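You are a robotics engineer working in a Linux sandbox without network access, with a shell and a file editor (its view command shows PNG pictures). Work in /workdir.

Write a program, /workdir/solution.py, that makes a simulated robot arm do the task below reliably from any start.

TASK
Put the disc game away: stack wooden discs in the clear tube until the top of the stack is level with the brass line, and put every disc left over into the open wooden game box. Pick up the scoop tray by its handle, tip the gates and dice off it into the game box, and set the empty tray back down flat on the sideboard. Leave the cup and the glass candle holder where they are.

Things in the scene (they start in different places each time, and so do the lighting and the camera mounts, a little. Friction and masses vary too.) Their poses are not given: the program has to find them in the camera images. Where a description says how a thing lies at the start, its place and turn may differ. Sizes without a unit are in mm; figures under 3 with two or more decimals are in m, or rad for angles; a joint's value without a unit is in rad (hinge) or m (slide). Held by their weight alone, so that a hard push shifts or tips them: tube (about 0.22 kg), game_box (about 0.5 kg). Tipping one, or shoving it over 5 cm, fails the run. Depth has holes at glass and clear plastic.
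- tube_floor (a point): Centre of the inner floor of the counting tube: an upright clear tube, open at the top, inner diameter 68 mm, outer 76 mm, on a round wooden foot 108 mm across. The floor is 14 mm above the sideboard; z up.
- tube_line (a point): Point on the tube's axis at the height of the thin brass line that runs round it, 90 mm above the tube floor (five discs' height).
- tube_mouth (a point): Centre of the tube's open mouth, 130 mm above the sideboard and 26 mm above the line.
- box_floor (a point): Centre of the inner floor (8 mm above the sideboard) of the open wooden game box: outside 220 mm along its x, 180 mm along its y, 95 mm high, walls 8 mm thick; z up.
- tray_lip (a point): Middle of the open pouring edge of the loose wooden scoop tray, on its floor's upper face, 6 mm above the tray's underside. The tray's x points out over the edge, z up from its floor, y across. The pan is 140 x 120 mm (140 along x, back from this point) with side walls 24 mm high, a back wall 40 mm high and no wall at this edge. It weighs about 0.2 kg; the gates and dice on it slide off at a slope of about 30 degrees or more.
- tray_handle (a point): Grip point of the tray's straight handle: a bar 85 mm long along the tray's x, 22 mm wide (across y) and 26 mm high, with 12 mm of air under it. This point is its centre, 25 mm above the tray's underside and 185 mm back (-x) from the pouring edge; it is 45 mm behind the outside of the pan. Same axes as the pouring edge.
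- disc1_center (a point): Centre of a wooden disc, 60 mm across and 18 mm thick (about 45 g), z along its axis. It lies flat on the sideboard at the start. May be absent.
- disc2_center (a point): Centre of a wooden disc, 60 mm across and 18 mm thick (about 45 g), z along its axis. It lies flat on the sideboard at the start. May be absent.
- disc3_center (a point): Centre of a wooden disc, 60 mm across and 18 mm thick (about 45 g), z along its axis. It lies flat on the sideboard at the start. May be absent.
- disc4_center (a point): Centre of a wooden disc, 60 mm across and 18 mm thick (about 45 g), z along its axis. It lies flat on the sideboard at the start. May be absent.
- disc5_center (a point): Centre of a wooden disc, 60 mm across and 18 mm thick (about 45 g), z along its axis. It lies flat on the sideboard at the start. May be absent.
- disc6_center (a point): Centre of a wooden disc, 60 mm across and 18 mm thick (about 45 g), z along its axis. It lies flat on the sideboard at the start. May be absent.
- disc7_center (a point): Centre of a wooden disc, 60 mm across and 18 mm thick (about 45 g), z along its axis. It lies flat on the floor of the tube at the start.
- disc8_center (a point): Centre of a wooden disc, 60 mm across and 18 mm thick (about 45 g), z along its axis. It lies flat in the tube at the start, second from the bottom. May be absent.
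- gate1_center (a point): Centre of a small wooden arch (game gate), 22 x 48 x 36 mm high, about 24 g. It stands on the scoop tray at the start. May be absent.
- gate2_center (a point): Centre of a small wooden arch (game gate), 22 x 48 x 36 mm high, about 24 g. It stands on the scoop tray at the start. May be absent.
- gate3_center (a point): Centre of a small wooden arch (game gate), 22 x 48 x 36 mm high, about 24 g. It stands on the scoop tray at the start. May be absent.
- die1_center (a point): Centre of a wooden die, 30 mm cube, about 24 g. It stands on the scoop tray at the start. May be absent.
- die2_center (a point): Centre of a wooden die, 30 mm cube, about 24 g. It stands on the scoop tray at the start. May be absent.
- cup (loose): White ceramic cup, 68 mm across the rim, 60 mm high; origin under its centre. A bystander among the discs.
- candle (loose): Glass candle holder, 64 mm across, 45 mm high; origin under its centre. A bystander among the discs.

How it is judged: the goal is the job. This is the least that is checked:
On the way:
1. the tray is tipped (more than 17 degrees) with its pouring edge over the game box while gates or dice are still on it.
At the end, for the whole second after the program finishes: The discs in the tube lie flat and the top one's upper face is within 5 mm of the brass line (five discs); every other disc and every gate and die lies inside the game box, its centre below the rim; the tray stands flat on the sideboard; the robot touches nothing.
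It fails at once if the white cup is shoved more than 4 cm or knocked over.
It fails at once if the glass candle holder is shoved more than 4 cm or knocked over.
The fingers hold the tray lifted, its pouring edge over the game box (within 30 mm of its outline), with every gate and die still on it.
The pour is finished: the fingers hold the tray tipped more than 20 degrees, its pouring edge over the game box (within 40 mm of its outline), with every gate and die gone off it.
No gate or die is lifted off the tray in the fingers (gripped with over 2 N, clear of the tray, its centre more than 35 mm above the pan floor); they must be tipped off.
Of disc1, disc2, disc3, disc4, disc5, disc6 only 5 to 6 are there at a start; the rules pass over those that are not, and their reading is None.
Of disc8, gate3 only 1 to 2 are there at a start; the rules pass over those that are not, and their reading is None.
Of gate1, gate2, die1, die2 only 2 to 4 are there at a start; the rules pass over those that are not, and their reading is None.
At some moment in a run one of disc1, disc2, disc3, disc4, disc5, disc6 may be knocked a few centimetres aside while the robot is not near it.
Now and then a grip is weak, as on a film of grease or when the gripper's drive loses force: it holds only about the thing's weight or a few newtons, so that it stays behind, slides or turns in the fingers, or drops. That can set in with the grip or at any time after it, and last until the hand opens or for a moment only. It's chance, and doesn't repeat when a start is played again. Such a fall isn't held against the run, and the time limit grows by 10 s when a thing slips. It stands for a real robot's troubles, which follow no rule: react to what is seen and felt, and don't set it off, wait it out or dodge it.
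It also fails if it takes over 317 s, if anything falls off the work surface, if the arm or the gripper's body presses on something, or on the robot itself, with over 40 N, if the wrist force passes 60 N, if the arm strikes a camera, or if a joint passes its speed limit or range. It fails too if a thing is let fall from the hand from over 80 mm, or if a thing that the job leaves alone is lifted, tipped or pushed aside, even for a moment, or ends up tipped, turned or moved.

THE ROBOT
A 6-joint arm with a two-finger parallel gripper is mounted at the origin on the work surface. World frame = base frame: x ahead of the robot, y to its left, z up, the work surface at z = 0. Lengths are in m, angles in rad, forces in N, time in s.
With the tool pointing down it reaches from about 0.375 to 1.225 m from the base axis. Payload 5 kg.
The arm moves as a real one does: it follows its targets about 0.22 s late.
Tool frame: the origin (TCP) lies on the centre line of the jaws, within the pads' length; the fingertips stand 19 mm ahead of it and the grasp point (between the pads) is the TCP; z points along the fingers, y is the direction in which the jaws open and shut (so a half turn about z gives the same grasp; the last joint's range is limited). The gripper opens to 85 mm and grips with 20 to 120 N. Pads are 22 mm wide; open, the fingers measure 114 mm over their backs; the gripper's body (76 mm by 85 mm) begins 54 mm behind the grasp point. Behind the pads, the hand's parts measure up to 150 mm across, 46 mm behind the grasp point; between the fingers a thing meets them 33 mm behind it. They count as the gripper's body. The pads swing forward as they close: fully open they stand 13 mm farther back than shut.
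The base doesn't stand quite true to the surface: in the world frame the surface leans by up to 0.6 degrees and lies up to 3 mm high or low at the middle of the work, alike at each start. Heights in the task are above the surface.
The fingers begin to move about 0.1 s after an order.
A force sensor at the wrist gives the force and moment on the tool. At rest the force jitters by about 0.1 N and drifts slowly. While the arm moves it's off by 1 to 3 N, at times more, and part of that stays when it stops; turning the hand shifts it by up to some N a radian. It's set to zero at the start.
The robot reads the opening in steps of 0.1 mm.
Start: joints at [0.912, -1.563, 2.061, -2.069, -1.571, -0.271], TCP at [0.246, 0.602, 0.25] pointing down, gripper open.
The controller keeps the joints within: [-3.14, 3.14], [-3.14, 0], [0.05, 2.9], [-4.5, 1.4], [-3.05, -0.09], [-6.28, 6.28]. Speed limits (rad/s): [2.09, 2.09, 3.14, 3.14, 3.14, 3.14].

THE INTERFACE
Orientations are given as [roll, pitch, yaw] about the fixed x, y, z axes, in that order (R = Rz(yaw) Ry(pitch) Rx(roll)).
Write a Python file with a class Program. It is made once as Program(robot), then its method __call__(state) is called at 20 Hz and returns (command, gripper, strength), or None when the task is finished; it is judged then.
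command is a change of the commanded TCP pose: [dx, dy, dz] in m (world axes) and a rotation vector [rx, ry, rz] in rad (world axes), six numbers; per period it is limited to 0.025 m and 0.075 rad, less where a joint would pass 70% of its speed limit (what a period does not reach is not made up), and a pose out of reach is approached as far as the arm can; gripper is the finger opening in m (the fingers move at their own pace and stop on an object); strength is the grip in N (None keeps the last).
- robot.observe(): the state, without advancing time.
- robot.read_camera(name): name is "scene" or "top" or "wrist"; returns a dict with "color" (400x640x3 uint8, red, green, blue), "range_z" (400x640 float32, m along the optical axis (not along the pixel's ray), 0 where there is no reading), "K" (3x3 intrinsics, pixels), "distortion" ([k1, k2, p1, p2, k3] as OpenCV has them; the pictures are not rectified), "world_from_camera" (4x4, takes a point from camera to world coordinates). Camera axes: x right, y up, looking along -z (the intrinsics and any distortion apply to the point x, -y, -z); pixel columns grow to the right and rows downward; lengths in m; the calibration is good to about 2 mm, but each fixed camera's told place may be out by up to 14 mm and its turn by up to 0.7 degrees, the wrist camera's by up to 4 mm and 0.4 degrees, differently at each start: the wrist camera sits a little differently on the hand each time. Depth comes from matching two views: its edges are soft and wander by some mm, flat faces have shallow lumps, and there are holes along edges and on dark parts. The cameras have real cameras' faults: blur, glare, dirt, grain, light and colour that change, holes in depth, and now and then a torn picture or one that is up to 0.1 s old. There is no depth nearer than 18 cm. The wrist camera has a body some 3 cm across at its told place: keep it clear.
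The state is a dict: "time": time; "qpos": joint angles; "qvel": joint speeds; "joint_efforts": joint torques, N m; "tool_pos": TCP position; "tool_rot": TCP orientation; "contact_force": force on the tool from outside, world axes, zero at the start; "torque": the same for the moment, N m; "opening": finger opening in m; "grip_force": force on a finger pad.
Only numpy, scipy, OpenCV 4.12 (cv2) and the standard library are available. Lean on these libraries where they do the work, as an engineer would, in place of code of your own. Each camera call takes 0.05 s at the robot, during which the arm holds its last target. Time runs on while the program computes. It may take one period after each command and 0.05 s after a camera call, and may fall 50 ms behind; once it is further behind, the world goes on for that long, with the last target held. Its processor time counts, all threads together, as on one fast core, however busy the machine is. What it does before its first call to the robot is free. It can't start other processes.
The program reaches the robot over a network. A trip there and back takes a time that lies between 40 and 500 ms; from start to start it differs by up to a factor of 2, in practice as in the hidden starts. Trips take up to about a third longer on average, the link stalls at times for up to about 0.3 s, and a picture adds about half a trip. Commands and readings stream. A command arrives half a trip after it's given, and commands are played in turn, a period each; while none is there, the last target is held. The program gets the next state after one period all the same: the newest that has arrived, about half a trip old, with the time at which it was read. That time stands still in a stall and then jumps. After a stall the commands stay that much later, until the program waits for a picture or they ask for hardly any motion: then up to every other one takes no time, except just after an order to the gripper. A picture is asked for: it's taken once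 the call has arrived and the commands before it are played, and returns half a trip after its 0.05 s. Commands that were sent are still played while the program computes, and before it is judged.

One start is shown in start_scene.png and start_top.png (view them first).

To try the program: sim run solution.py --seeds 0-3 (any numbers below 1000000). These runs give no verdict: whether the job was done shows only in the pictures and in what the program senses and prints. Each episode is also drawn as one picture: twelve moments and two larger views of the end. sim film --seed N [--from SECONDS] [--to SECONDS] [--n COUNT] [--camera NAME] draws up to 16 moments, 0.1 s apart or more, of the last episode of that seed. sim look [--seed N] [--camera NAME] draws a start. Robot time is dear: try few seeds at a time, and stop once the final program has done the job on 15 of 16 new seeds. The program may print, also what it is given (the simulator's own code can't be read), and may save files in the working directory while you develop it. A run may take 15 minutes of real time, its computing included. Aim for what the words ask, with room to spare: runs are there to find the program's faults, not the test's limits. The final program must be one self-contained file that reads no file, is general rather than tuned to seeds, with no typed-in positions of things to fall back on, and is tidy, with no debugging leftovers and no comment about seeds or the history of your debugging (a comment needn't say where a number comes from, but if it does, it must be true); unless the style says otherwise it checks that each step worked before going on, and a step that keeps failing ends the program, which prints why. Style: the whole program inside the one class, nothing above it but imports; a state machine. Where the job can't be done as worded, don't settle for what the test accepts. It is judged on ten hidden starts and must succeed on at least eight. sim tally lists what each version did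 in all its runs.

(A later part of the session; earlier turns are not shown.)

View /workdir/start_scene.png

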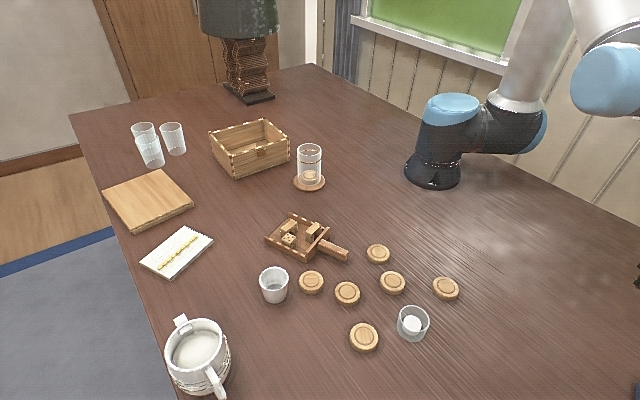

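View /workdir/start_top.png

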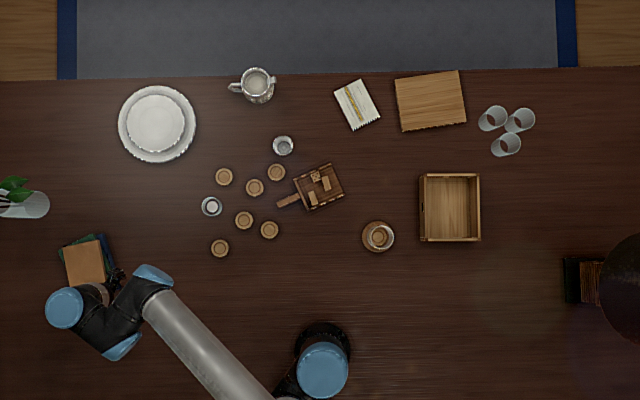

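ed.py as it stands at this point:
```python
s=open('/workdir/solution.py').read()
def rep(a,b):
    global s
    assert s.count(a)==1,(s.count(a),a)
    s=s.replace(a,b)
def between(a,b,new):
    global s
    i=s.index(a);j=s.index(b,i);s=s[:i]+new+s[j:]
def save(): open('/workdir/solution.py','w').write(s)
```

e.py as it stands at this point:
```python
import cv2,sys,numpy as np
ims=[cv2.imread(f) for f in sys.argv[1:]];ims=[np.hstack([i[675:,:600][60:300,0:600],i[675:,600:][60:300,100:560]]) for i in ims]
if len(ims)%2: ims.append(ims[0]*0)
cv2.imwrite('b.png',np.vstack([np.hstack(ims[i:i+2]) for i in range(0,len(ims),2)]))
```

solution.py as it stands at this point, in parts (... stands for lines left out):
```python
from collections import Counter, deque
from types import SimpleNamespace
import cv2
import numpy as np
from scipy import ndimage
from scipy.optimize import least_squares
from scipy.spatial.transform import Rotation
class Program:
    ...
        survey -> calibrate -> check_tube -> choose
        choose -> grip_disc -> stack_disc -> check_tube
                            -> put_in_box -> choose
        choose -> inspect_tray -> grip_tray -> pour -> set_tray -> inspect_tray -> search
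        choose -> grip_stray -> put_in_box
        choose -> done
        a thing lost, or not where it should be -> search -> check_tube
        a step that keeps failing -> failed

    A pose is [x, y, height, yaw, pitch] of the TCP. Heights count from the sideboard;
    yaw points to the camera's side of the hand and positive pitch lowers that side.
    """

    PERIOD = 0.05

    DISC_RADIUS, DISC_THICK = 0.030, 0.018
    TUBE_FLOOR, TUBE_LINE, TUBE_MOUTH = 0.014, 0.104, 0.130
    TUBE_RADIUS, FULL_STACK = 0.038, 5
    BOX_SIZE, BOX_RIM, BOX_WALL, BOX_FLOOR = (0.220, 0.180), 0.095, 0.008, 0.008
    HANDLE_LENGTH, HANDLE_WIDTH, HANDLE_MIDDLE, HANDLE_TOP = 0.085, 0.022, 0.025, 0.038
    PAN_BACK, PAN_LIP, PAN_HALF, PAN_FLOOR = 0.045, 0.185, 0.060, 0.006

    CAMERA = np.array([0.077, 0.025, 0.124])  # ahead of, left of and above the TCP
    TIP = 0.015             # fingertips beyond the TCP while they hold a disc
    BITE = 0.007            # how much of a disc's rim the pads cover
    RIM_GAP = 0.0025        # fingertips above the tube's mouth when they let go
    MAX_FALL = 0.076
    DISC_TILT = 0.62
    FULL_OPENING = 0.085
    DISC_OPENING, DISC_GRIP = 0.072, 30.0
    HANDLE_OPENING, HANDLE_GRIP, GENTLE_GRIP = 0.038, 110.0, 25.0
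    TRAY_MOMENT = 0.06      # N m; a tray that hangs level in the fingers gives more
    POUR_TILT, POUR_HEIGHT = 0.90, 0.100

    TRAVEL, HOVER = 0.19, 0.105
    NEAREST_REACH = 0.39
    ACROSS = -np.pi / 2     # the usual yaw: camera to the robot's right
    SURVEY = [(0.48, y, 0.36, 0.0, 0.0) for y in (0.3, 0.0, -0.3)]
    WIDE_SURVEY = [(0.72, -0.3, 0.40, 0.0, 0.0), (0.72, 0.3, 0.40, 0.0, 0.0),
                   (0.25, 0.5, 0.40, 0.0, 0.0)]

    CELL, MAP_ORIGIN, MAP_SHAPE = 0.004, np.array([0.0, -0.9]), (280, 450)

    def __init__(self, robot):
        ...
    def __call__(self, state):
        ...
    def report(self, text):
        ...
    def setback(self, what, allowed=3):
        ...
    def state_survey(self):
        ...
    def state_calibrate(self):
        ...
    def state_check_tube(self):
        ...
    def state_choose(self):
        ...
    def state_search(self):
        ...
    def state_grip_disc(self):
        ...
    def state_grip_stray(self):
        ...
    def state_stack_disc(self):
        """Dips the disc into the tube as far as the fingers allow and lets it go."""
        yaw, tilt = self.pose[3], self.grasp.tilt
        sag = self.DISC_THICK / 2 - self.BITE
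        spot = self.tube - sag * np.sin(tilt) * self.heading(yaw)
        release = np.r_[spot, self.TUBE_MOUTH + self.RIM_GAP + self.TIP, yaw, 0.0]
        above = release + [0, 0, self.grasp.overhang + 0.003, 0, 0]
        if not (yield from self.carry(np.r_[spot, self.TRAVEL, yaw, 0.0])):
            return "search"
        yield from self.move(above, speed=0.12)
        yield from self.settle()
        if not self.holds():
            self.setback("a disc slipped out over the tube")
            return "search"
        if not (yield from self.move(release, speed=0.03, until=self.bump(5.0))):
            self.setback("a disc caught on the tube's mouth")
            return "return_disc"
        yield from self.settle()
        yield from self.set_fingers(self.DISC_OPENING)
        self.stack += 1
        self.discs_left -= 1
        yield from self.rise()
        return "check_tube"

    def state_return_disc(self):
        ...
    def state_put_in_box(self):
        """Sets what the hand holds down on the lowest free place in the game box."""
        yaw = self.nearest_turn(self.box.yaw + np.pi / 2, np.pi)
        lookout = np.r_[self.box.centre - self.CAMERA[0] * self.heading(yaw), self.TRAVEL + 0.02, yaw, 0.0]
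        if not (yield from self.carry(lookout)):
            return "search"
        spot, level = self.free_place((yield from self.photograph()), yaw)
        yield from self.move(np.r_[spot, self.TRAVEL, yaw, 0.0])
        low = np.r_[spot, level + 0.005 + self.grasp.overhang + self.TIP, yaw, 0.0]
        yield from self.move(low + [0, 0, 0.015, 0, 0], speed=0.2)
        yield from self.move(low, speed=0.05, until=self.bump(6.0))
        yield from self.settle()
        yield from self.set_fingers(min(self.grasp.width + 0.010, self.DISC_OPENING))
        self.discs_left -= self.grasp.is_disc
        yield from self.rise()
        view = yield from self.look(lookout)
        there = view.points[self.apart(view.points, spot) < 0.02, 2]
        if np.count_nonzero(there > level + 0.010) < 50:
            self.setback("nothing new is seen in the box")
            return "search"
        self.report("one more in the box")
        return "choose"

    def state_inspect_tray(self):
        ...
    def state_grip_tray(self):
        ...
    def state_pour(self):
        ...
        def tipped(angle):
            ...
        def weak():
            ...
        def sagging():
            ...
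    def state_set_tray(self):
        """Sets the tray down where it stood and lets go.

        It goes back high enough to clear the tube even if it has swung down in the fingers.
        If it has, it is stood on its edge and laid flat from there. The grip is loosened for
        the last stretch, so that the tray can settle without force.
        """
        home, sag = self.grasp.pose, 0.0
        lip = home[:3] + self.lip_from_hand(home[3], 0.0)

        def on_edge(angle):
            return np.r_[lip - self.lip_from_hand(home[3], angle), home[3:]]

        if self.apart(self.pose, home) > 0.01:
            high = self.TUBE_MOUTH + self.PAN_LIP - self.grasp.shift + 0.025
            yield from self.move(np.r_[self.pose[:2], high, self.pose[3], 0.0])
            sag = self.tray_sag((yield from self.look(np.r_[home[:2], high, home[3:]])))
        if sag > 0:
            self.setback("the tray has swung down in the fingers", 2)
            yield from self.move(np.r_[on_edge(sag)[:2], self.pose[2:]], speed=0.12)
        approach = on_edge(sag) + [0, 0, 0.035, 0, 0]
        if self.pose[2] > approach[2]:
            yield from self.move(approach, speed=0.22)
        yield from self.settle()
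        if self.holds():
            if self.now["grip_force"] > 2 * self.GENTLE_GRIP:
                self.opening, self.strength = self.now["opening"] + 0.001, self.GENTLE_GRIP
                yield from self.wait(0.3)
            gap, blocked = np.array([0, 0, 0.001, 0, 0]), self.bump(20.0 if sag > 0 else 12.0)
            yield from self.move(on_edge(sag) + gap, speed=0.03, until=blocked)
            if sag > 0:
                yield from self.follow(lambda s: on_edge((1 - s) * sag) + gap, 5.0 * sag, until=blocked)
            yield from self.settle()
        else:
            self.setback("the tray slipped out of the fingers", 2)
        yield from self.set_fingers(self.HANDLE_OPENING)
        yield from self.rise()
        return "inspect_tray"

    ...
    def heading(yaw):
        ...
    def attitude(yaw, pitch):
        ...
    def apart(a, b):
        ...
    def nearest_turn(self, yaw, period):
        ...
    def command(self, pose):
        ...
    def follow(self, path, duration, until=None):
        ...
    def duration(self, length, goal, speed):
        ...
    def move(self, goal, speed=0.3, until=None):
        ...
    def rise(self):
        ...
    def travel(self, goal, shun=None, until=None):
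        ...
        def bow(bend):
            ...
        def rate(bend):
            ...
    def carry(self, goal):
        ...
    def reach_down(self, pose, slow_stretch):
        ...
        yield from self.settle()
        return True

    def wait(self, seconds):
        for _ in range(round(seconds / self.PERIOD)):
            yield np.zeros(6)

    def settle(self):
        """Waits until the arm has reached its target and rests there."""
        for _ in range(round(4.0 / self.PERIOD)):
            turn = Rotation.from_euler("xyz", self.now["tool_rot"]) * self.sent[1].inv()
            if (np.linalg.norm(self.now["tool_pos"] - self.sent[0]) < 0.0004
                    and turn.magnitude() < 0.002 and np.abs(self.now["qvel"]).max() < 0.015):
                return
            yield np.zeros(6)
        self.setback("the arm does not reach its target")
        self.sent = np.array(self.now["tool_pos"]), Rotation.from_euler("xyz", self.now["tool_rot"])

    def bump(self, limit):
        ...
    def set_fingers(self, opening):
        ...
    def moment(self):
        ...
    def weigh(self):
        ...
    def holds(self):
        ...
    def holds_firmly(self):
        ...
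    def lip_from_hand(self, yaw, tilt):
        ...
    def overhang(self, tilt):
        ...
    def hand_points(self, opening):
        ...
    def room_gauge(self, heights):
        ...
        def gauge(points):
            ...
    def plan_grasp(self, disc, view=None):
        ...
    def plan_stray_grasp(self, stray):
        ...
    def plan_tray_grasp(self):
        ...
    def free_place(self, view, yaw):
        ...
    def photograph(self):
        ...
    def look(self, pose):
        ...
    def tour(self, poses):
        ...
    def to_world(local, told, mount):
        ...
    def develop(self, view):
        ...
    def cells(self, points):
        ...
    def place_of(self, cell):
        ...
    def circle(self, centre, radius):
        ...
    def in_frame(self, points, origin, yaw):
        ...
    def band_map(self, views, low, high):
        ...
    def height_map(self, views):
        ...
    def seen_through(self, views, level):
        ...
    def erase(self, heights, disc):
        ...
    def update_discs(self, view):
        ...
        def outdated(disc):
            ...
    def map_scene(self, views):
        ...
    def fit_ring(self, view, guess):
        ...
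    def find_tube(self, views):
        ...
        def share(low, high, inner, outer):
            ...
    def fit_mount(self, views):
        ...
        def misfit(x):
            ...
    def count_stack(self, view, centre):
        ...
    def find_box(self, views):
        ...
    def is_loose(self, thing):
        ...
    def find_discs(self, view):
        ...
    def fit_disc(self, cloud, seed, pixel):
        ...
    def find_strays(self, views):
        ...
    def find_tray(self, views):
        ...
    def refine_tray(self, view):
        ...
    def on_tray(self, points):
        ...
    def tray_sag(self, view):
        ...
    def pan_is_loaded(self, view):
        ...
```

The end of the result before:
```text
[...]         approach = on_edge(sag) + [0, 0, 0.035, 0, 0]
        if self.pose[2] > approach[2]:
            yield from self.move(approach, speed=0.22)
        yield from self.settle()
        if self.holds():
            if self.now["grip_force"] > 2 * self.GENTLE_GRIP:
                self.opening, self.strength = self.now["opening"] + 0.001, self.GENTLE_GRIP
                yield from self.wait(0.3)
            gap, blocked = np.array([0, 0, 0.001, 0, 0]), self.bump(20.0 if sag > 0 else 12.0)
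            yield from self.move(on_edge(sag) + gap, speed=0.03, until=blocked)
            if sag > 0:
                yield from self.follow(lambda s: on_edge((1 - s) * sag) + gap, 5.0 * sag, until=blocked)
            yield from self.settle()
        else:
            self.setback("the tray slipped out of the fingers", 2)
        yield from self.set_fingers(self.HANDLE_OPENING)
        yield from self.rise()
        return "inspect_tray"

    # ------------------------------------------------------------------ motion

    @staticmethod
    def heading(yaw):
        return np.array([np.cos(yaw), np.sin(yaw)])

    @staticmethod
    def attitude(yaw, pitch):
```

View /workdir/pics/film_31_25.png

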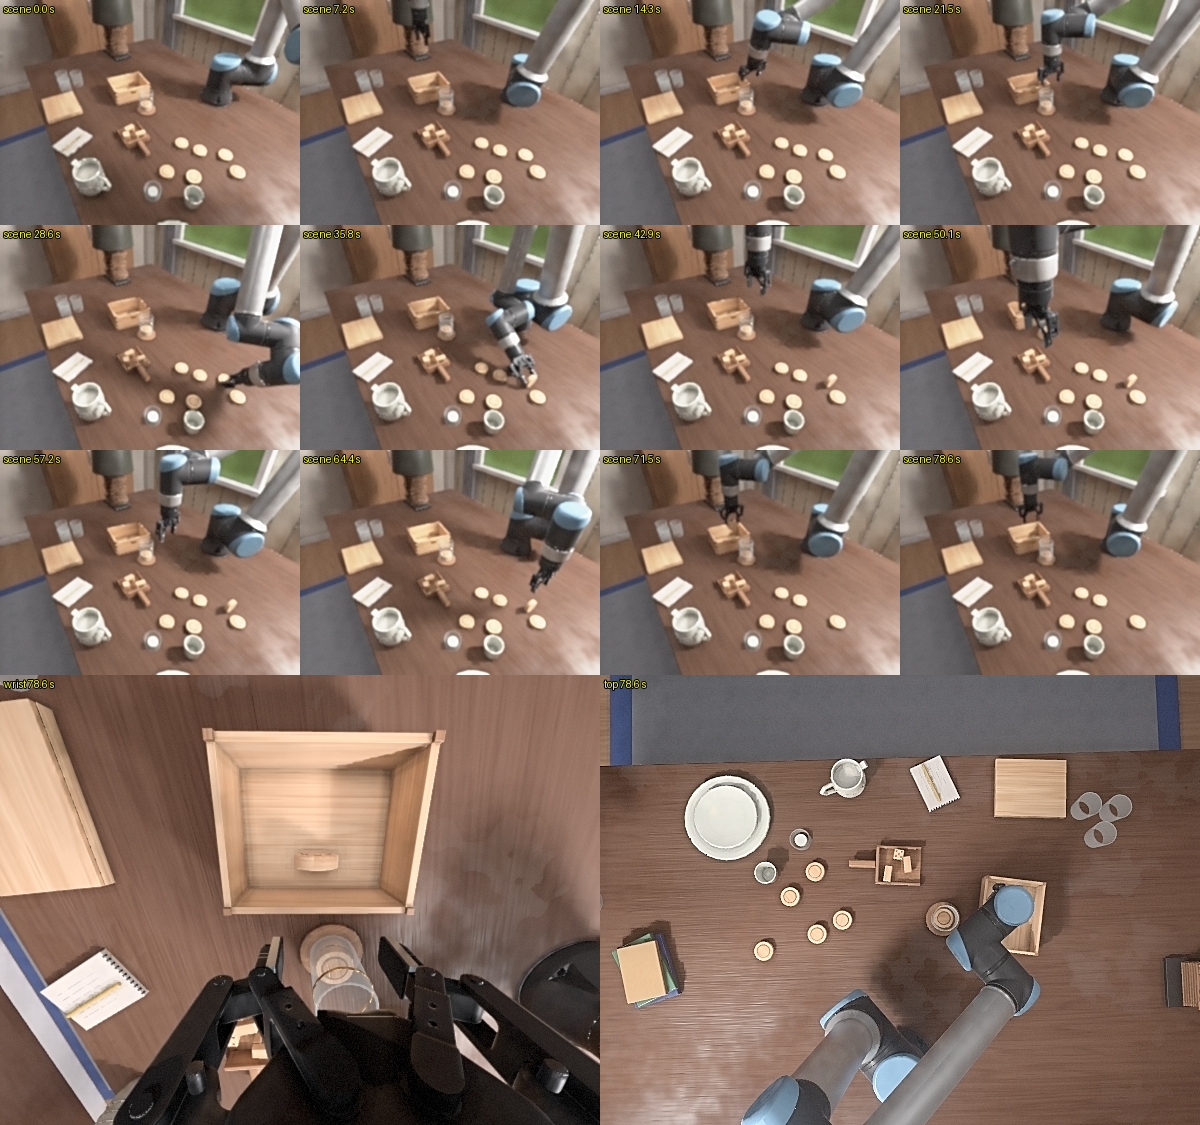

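```bash
cd /workdir; python3 - <<'E'
from ed import *
rep('''        sag = self.DISC_THICK / 2 - self.BITE
        spot = self.tube - sag * np.sin(tilt) * self.heading(yaw)
''','''        off_centre = (self.DISC_THICK / 2 - self.BITE) * np.sin(tilt)
        spot = self.tube + off_centre * self.heading(yaw)
''')
rep('''    MAX_FALL = 0.076
    DISC_TILT = 0.62
''','''    MAX_FALL = 0.076        # longest free fall allowed to a disc in the tube
    DISC_TILT = 0.62        # slant of a disc that would otherwise fall farther
''')
rep('''    TRAVEL, HOVER = 0.19, 0.105
''','''    TRAVEL = 0.19           # TCP height at which hand and disc clear the tube
    HOVER = 0.105           # TCP above a disc for the close look
''')
rep('''    SURVEY = [(0.48''','''    # Viewpoints that cover the sideboard in front of the robot.
    SURVEY = [(0.48''')
rep('''        a step that keeps failing -> failed
''','''        a disc that catches on the tube's mouth -> return_disc -> search
        a step that keeps failing -> failed
''')
save()
E
python3 - <<'E'
# geometry check of the slanted disc's centre against the tube's axis
import sys; sys.path.insert(0,'/workdir')
from solution import *
p=Program(None);t=p.DISC_TILT;n=p.attitude(0,t).apply([0,0,1])
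print('centre rel. fingertips',(p.BITE-p.DISC_THICK/2)*n,'shift',(p.DISC_THICK/2-p.BITE)*np.sin(t))
print('falls',.1325-p.overhang(t)-.032,.1325-p.overhang(0)-.05)
E
time sim run solution.py --seeds 100-107
```

```text
centre rel. fingertips [-0.00116207 -0.         -0.00162776] shift 0.0011620703210746097
falls 0.07411628216059299 0.07150000000000001
seed 100: ran (139.67 s, 2.58 s of it while the program computed)
  peaks (forces smoothed over 0.04 s; joint_speed as a share of its limit): {'wrist_N': 12.29, 'joint_speed': 0.46}
  printed:
      17.7 s  4 discs on the sideboard
      22.6 s  2 in the tube
      37.1 s  3 in the tube
      52.6 s  4 in the tube
      66.8 s  5 in the tube
      81.6 s  one more in the box
     108.1 s  the tray is empty and stands flat
     119.3 s  5 in the tube
     138.0 s  one more in the box
     138.0 s  the game is put away
seed 101: ran (151.84 s, 1.32 s of it while the program computed)
  peaks (forces smoothed over 0.04 s; joint_speed as a share of its limit): {'wrist_N': 14.81, 'joint_speed': 0.4}
  printed:
      17.8 s  5 discs on the sideboard
      21.9 s  2 in the tube
      37.5 s  3 in the tube
      44.1 s  a disc is not held firmly
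      58.3 s  4 in the tube
      60.8 s  a disc is not where it was
      75.0 s  5 in the tube
      80.6 s  a disc is not held firmly
      95.6 s  one more in the box
     112.8 s  one more in the box
     139.3 s  the tray is empty and stands flat
     150.2 s  5 in the tube
     150.2 s  the game is put away
seed 102: ran (170.39 s, 1.83 s of it while the program computed)
  peaks (forces smoothed over 0.04 s; joint_speed as a share of its limit): {'wrist_N': 11.56, 'joint_speed': 0.43}
  printed:
      17.5 s  6 discs on the sideboard
      21.8 s  2 in the tube
      36.2 s  3 in the tube
      50.3 s  4 in the tube
      65.3 s  5 in the tube
      82.5 s  one more in the box
      91.0 s  a disc is not held firmly
      96.8 s  a disc is not held firmly
     113.1 s  one more in the box
     131.0 s  one more in the box
     157.0 s  the tray is empty and stands flat
     168.7 s  5 in the tube
     168.7 s  the game is put away
seed 103: ran (135.03 s, 1.93 s of it while the program computed)
  peaks (forces smoothed over 0.04 s; joint_speed as a share of its limit): {'wrist_N': 11.46, 'joint_speed': 0.43}
  printed:
      18.0 s  5 discs on the sideboard
      22.6 s  2 in the tube
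      36.7 s  3 in the tube
      51.7 s  4 in the tube
      65.4 s  5 in the tube
      81.0 s  one more in the box
      98.2 s  one more in the box
     122.0 s  the tray is empty and stands flat
     133.3 s  5 in the tube
     133.3 s  the game is put away
seed 104: ran (139.38 s, 1.97 s of it while the program computed)
  peaks (forces smoothed over 0.04 s; joint_speed as a share of its limit): {'wrist_N': 11.86, 'joint_speed': 0.51}
  printed:
      17.8 s  5 discs on the sideboard
      22.3 s  1 in the tube
      39.2 s  2 in the tube
      54.7 s  3 in the tube
      68.5 s  4 in the tube
      83.8 s  5 in the tube
     101.4 s  one more in the box
     126.9 s  the tray is empty and stands flat
     137.7 s  5 in the tube
     137.7 s  the game is put away
seed 105: ran (176.53 s, 2.38 s of it while the program computed)
  peaks (forces smoothed over 0.04 s; joint_speed as a share of its limit): {'wrist_N': 25.57, 'joint_speed': 0.43}
  printed:
      18.0 s  6 discs on the sideboard
      22.5 s  2 in the tube
      37.5 s  3 in the tube
      41.1 s  a disc needs another approach
      57.9 s  4 in the tube
      71.8 s  5 in the tube
      86.9 s  one more in the box
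     105.2 s  one more in the box
     121.0 s  one more in the box
     128.8 s  the tray slipped on its way to the box
     135.6 s  the arm does not reach its target
     141.3 s  the arm does not reach its target
     163.8 s  the tray is empty and stands flat
     174.9 s  5 in the tube
     174.9 s  the game is put away
seed 106: ran (200.97 s, 3.15 s of it while the program computed)
  peaks (forces smoothed over 0.04 s; joint_speed as a share of its limit): {'wrist_N': 13.96, 'joint_speed': 0.44}
  printed:
      17.8 s  6 discs on the sideboard
      22.6 s  2 in the tube
      37.9 s  3 in the tube
      50.9 s  4 in the tube
      57.3 s  a disc is not held firmly
      70.1 s  5 in the tube
      73.2 s  a disc is not where it was
      84.9 s  5 in the tube
     103.0 s  one more in the box
     112.1 s  something slipped out of the fingers
     123.2 s  5 in the tube
     142.6 s  one more in the box
     162.2 s  one more in the box
     188.0 s  the tray is empty and stands flat
     199.3 s  5 in the tube
     199.3 s  the game is put away
seed 107: ran (143.86 s, 1.93 s of it while the program computed)
  peaks (forces smoothed over 0.04 s; joint_speed as a share of its limit): {'wrist_N': 10.78, 'joint_speed': 0.41}
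  printed:
      18.9 s  5 discs on the sideboard
      23.3 s  2 in the tube
      38.4 s  3 in the tube
      53.0 s  4 in the tube
      67.9 s  5 in the tube
      87.4 s  one more in the box
     105.5 s  one more in the box
     130.0 s  the tray is empty and stands flat
     142.1 s  5 in the tube
     142.1 s  the game is put away
seed 100 drawn, picture: /workdir/pics/film_39_100.png
seed 101 drawn, picture: /workdir/pics/film_39_101.png
seed 102 drawn, picture: /workdir/pics/film_39_102.png
seed 103 drawn, picture: /workdir/pics/film_39_103.png
seed 104 drawn, picture: /workdir/pics/film_39_104.png
seed 105 drawn, picture: /workdir/pics/film_39_105.png
seed 106 drawn, picture: /workdir/pics/film_39_106.png
seed 107 drawn, picture: /workdir/pics/film_39_107.png
8 run

real	8m32.310s
user	0m0.044s
sys	0m0.005s
```

```bash
cd /workdir; sim film --seed 105 --from 127 --to 132 --n 16 --camera wrist;sim film --seed 105 --from 132 --to 147 --n 16 --camera wrist; python3 e.py pics/film_39_10?.png
```

View /workdir/pics/film_39_100.png

View /workdir/b.png

View /workdir/pics/part_4_105.png

View /workdir/pics/part_5_105.png

```text
picture: /workdir/pics/part_4_105.png
picture: /workdir/pics/part_5_105.png
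```

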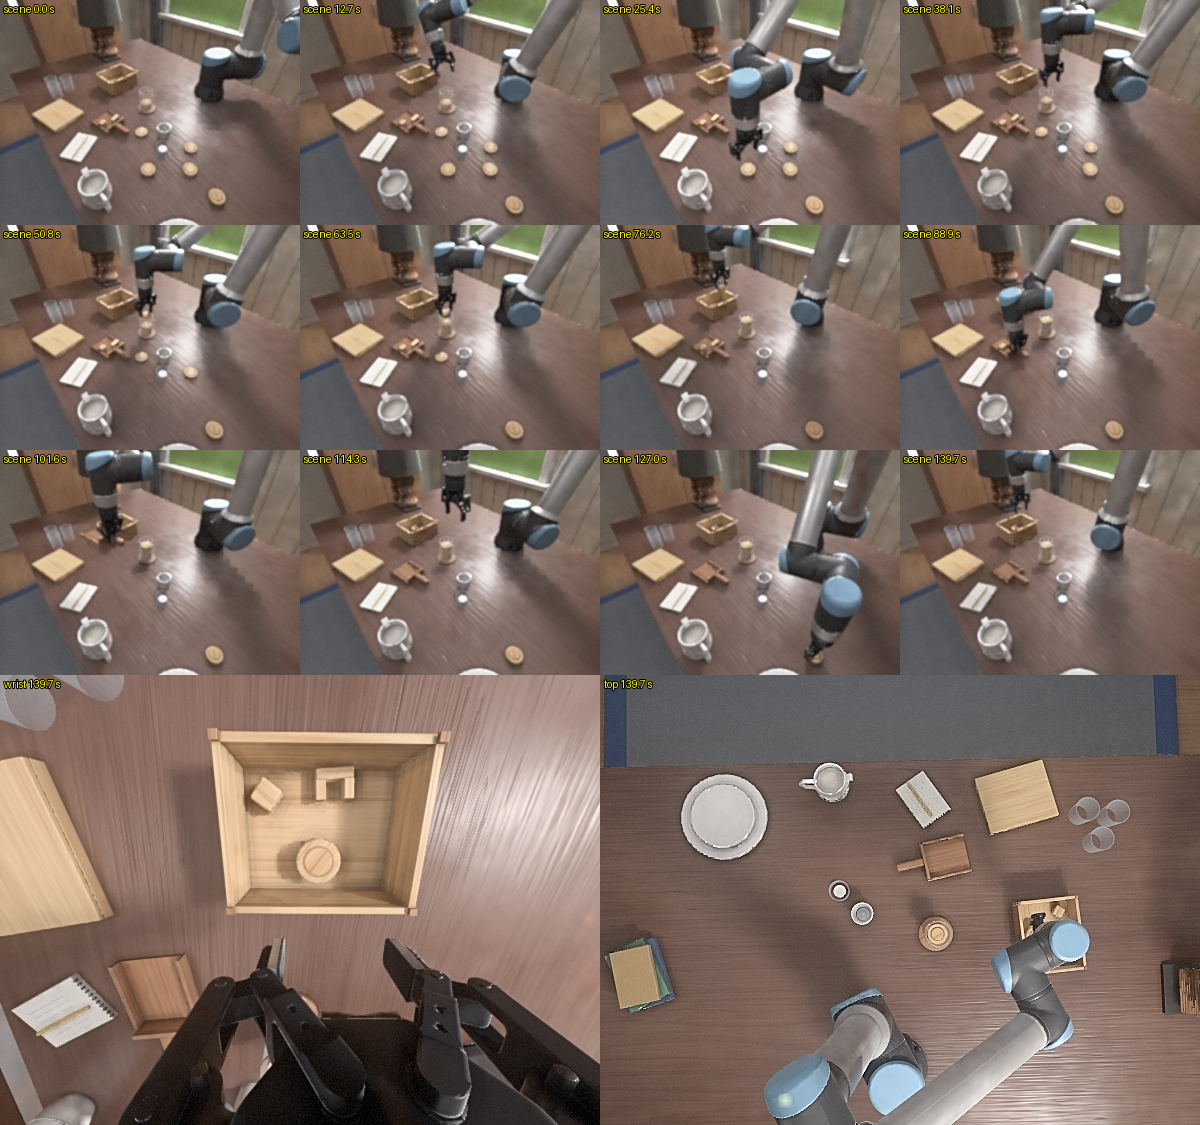

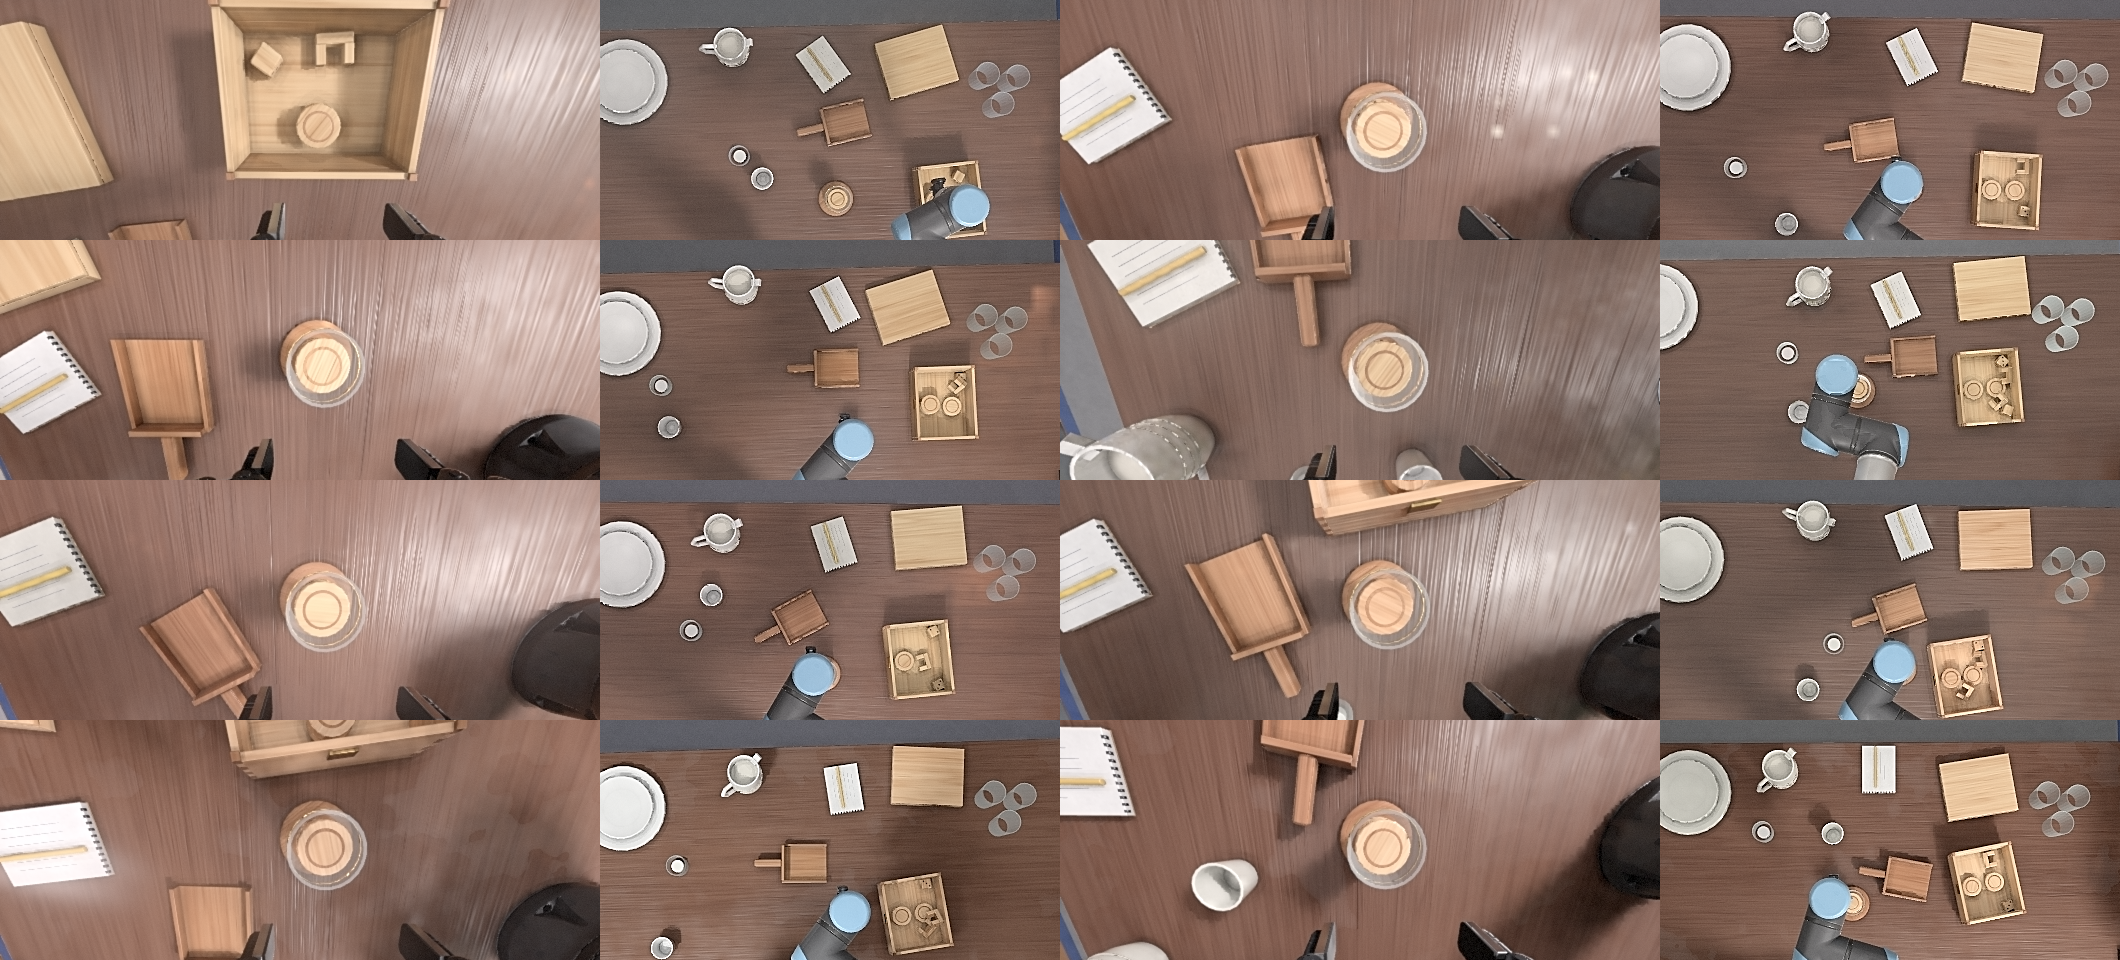

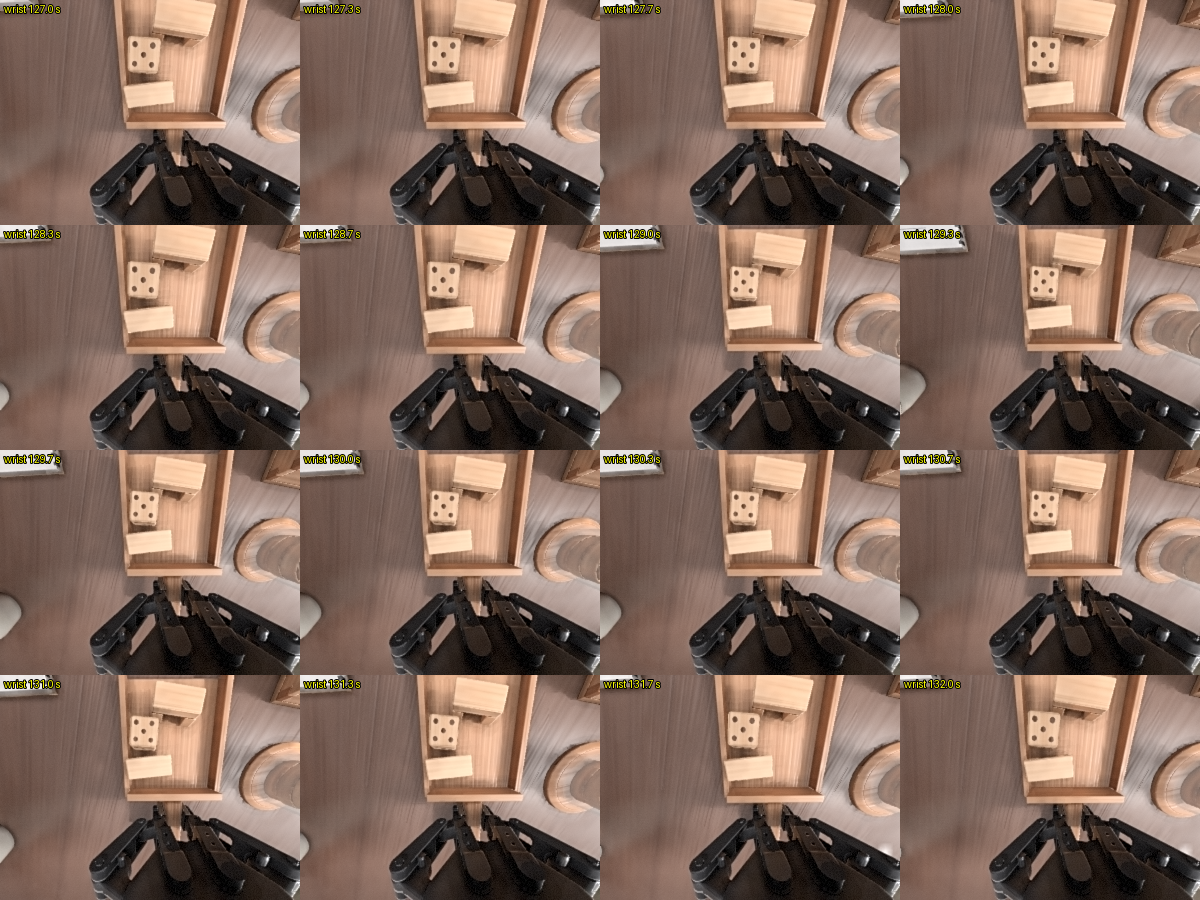

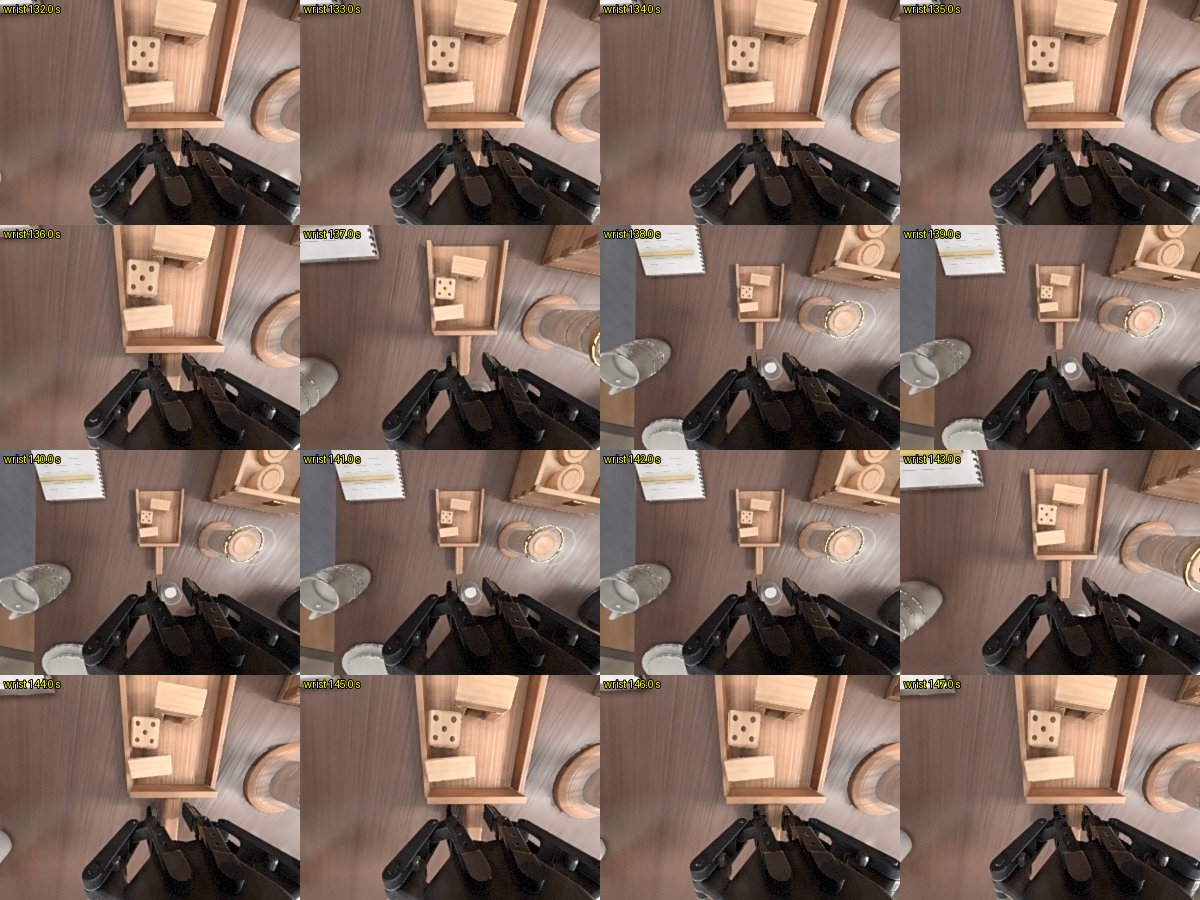

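```bash
cd /workdir; python3 - <<'E'
from ed import *
rep('''    def settle(self):
        """Waits until the arm has reached its target and rests there."""
''','''    def settle(self, touching=False):
        """Waits until the arm rests at its target, or near it if the load may be touching down."""
        tolerance = 0.004 if touching else 0.0004
''')
rep('''self.sent[0]) < 0.0004
                    and turn.magnitude() < 0.002 and''','''self.sent[0]) < tolerance
                    and turn.magnitude() < 5 * tolerance and''')
rep('''            yield from self.move(approach, speed=0.22)
        yield from self.settle()
''','''            yield from self.move(approach, speed=0.22)
        yield from self.settle(touching=True)
''')
rep('''5.0 * sag, until=blocked)
            yield from self.settle()
''','''5.0 * sag, until=blocked)
            yield from self.settle(touching=True)
''')
rep('''until=self.bump(6.0))
        yield from self.settle()
''','''until=self.bump(6.0))
        yield from self.settle(touching=True)
''')
save()
E
sim film --seed 100 --from 86 --to 132 --n 4 --camera wrist; time sim run solution.py --seeds 200-207
```

View /workdir/pics/part_6_100.png

```text
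picture: /workdir/pics/part_6_100.png
seed 200: ran (141.02 s, 2.35 s of it while the program computed)
  peaks (forces smoothed over 0.04 s; joint_speed as a share of its limit): {'wrist_N': 11.59, 'joint_speed': 0.43}
  printed:
      18.0 s  5 discs on the sideboard
      22.7 s  2 in the tube
      39.4 s  3 in the tube
      53.3 s  4 in the tube
      67.0 s  5 in the tube
      84.0 s  one more in the box
     101.3 s  one more in the box
     127.4 s  the tray is empty and stands flat
     139.2 s  5 in the tube
     139.2 s  the game is put away
seed 201: ran (133.84 s, 1.91 s of it while the program computed)
  peaks (forces smoothed over 0.04 s; joint_speed as a share of its limit): {'wrist_N': 11.35, 'joint_speed': 0.46}
  printed:
      16.8 s  4 discs on the sideboard
      21.0 s  1 in the tube
      37.5 s  2 in the tube
      52.5 s  3 in the tube
      67.4 s  4 in the tube
      81.2 s  5 in the tube
      98.1 s  one more in the box
     121.7 s  the tray is empty and stands flat
     132.3 s  5 in the tube
     132.3 s  the game is put away
seed 202: ran (156.74 s, 2.98 s of it while the program computed)
  peaks (forces smoothed over 0.04 s; joint_speed as a share of its limit): {'wrist_N': 11.23, 'joint_speed': 0.42}
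  printed:
      17.1 s  6 discs on the sideboard
      22.3 s  2 in the tube
      38.2 s  3 in the tube
      52.7 s  4 in the tube
      55.3 s  a disc needs another approach
      72.2 s  5 in the tube
      87.2 s  one more in the box
     102.7 s  one more in the box
     119.8 s  one more in the box
     144.4 s  the tray is empty and stands flat
     155.1 s  5 in the tube
     155.1 s  the game is put away
seed 203: ran (161.7 s, 1.98 s of it while the program computed)
  peaks (forces smoothed over 0.04 s; joint_speed as a share of its limit): {'wrist_N': 11.17, 'joint_speed': 0.46}
  printed:
      17.7 s  5 discs on the sideboard
      22.1 s  1 in the tube
      39.0 s  2 in the tube
      55.4 s  3 in the tube
      69.8 s  4 in the tube
      84.3 s  5 in the tube
     103.8 s  one more in the box
     123.9 s  one more in the box
     148.3 s  the tray is empty and stands flat
     160.1 s  5 in the tube
     160.1 s  the game is put away
seed 204: ran (175.79 s, 1.73 s of it while the program computed)
  peaks (forces smoothed over 0.04 s; joint_speed as a share of its limit): {'wrist_N': 14.91, 'joint_speed': 0.41}
  printed:
      17.9 s  6 discs on the sideboard
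      22.3 s  2 in the tube
      36.8 s  3 in the tube
      51.7 s  4 in the tube
      65.9 s  5 in the tube
      84.8 s  one more in the box
     103.9 s  one more in the box
     112.0 s  a disc is not held firmly
     128.5 s  one more in the box
     136.0 s  the tray is not held firmly
     162.4 s  the tray is empty and stands flat
     174.1 s  5 in the tube
     174.1 s  the game is put away
seed 205: ran (178.73 s, 2.4 s of it while the program computed)
  peaks (forces smoothed over 0.04 s; joint_speed as a share of its limit): {'wrist_N': 12.32, 'joint_speed': 0.41}
  printed:
      17.1 s  7 discs on the sideboard
      21.0 s  1 in the tube
      37.8 s  2 in the tube
      53.7 s  3 in the tube
      70.4 s  4 in the tube
      84.5 s  5 in the tube
     103.2 s  one more in the box
     112.0 s  a disc is not held firmly
     131.1 s  one more in the box
     156.6 s  the tray is empty and stands flat
     177.1 s  5 in the tube
     177.1 s  giving up in choose: all in sight is put away, but one disc is not accounted for
seed 206: ran (141.22 s, 2.5 s of it while the program computed)
  peaks (forces smoothed over 0.04 s; joint_speed as a share of its limit): {'wrist_N': 11.08, 'joint_speed': 0.48}
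  printed:
      18.8 s  5 discs on the sideboard
      23.9 s  1 in the tube
      39.3 s  2 in the tube
      52.7 s  3 in the tube
      66.8 s  4 in the tube
      82.7 s  5 in the tube
     102.2 s  one more in the box
     128.1 s  the tray is empty and stands flat
     139.5 s  5 in the tube
     139.5 s  the game is put away
seed 207: ran (137.67 s, 1.72 s of it while the program computed)
  peaks (forces smoothed over 0.04 s; joint_speed as a share of its limit): {'wrist_N': 11.27, 'joint_speed': 0.42}
  printed:
      17.8 s  5 discs on the sideboard
      21.9 s  2 in the tube
      38.2 s  3 in the tube
      53.5 s  4 in the tube
      65.8 s  5 in the tube
      83.4 s  one more in the box
      99.8 s  one more in the box
     124.9 s  the tray is empty and stands flat
     136.0 s  5 in the tube
     136.0 s  the game is put away
seed 200 drawn, picture: /workdir/pics/film_47_200.png
seed 201 drawn, picture: /workdir/pics/film_47_201.png
seed 202 drawn, picture: /workdir/pics/film_47_202.png
seed 203 drawn, picture: /workdir/pics/film_47_203.png
seed 204 drawn, picture: /workdir/pics/film_47_204.png
seed 205 drawn, picture: /workdir/pics/film_47_205.png
seed 206 drawn, picture: /workdir/pics/film_47_206.png
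seed 207 drawn, picture: /workdir/pics/film_47_207.png
8 run

real	7m7.516s
user	0m0.043s
sys	0m0.000s
```

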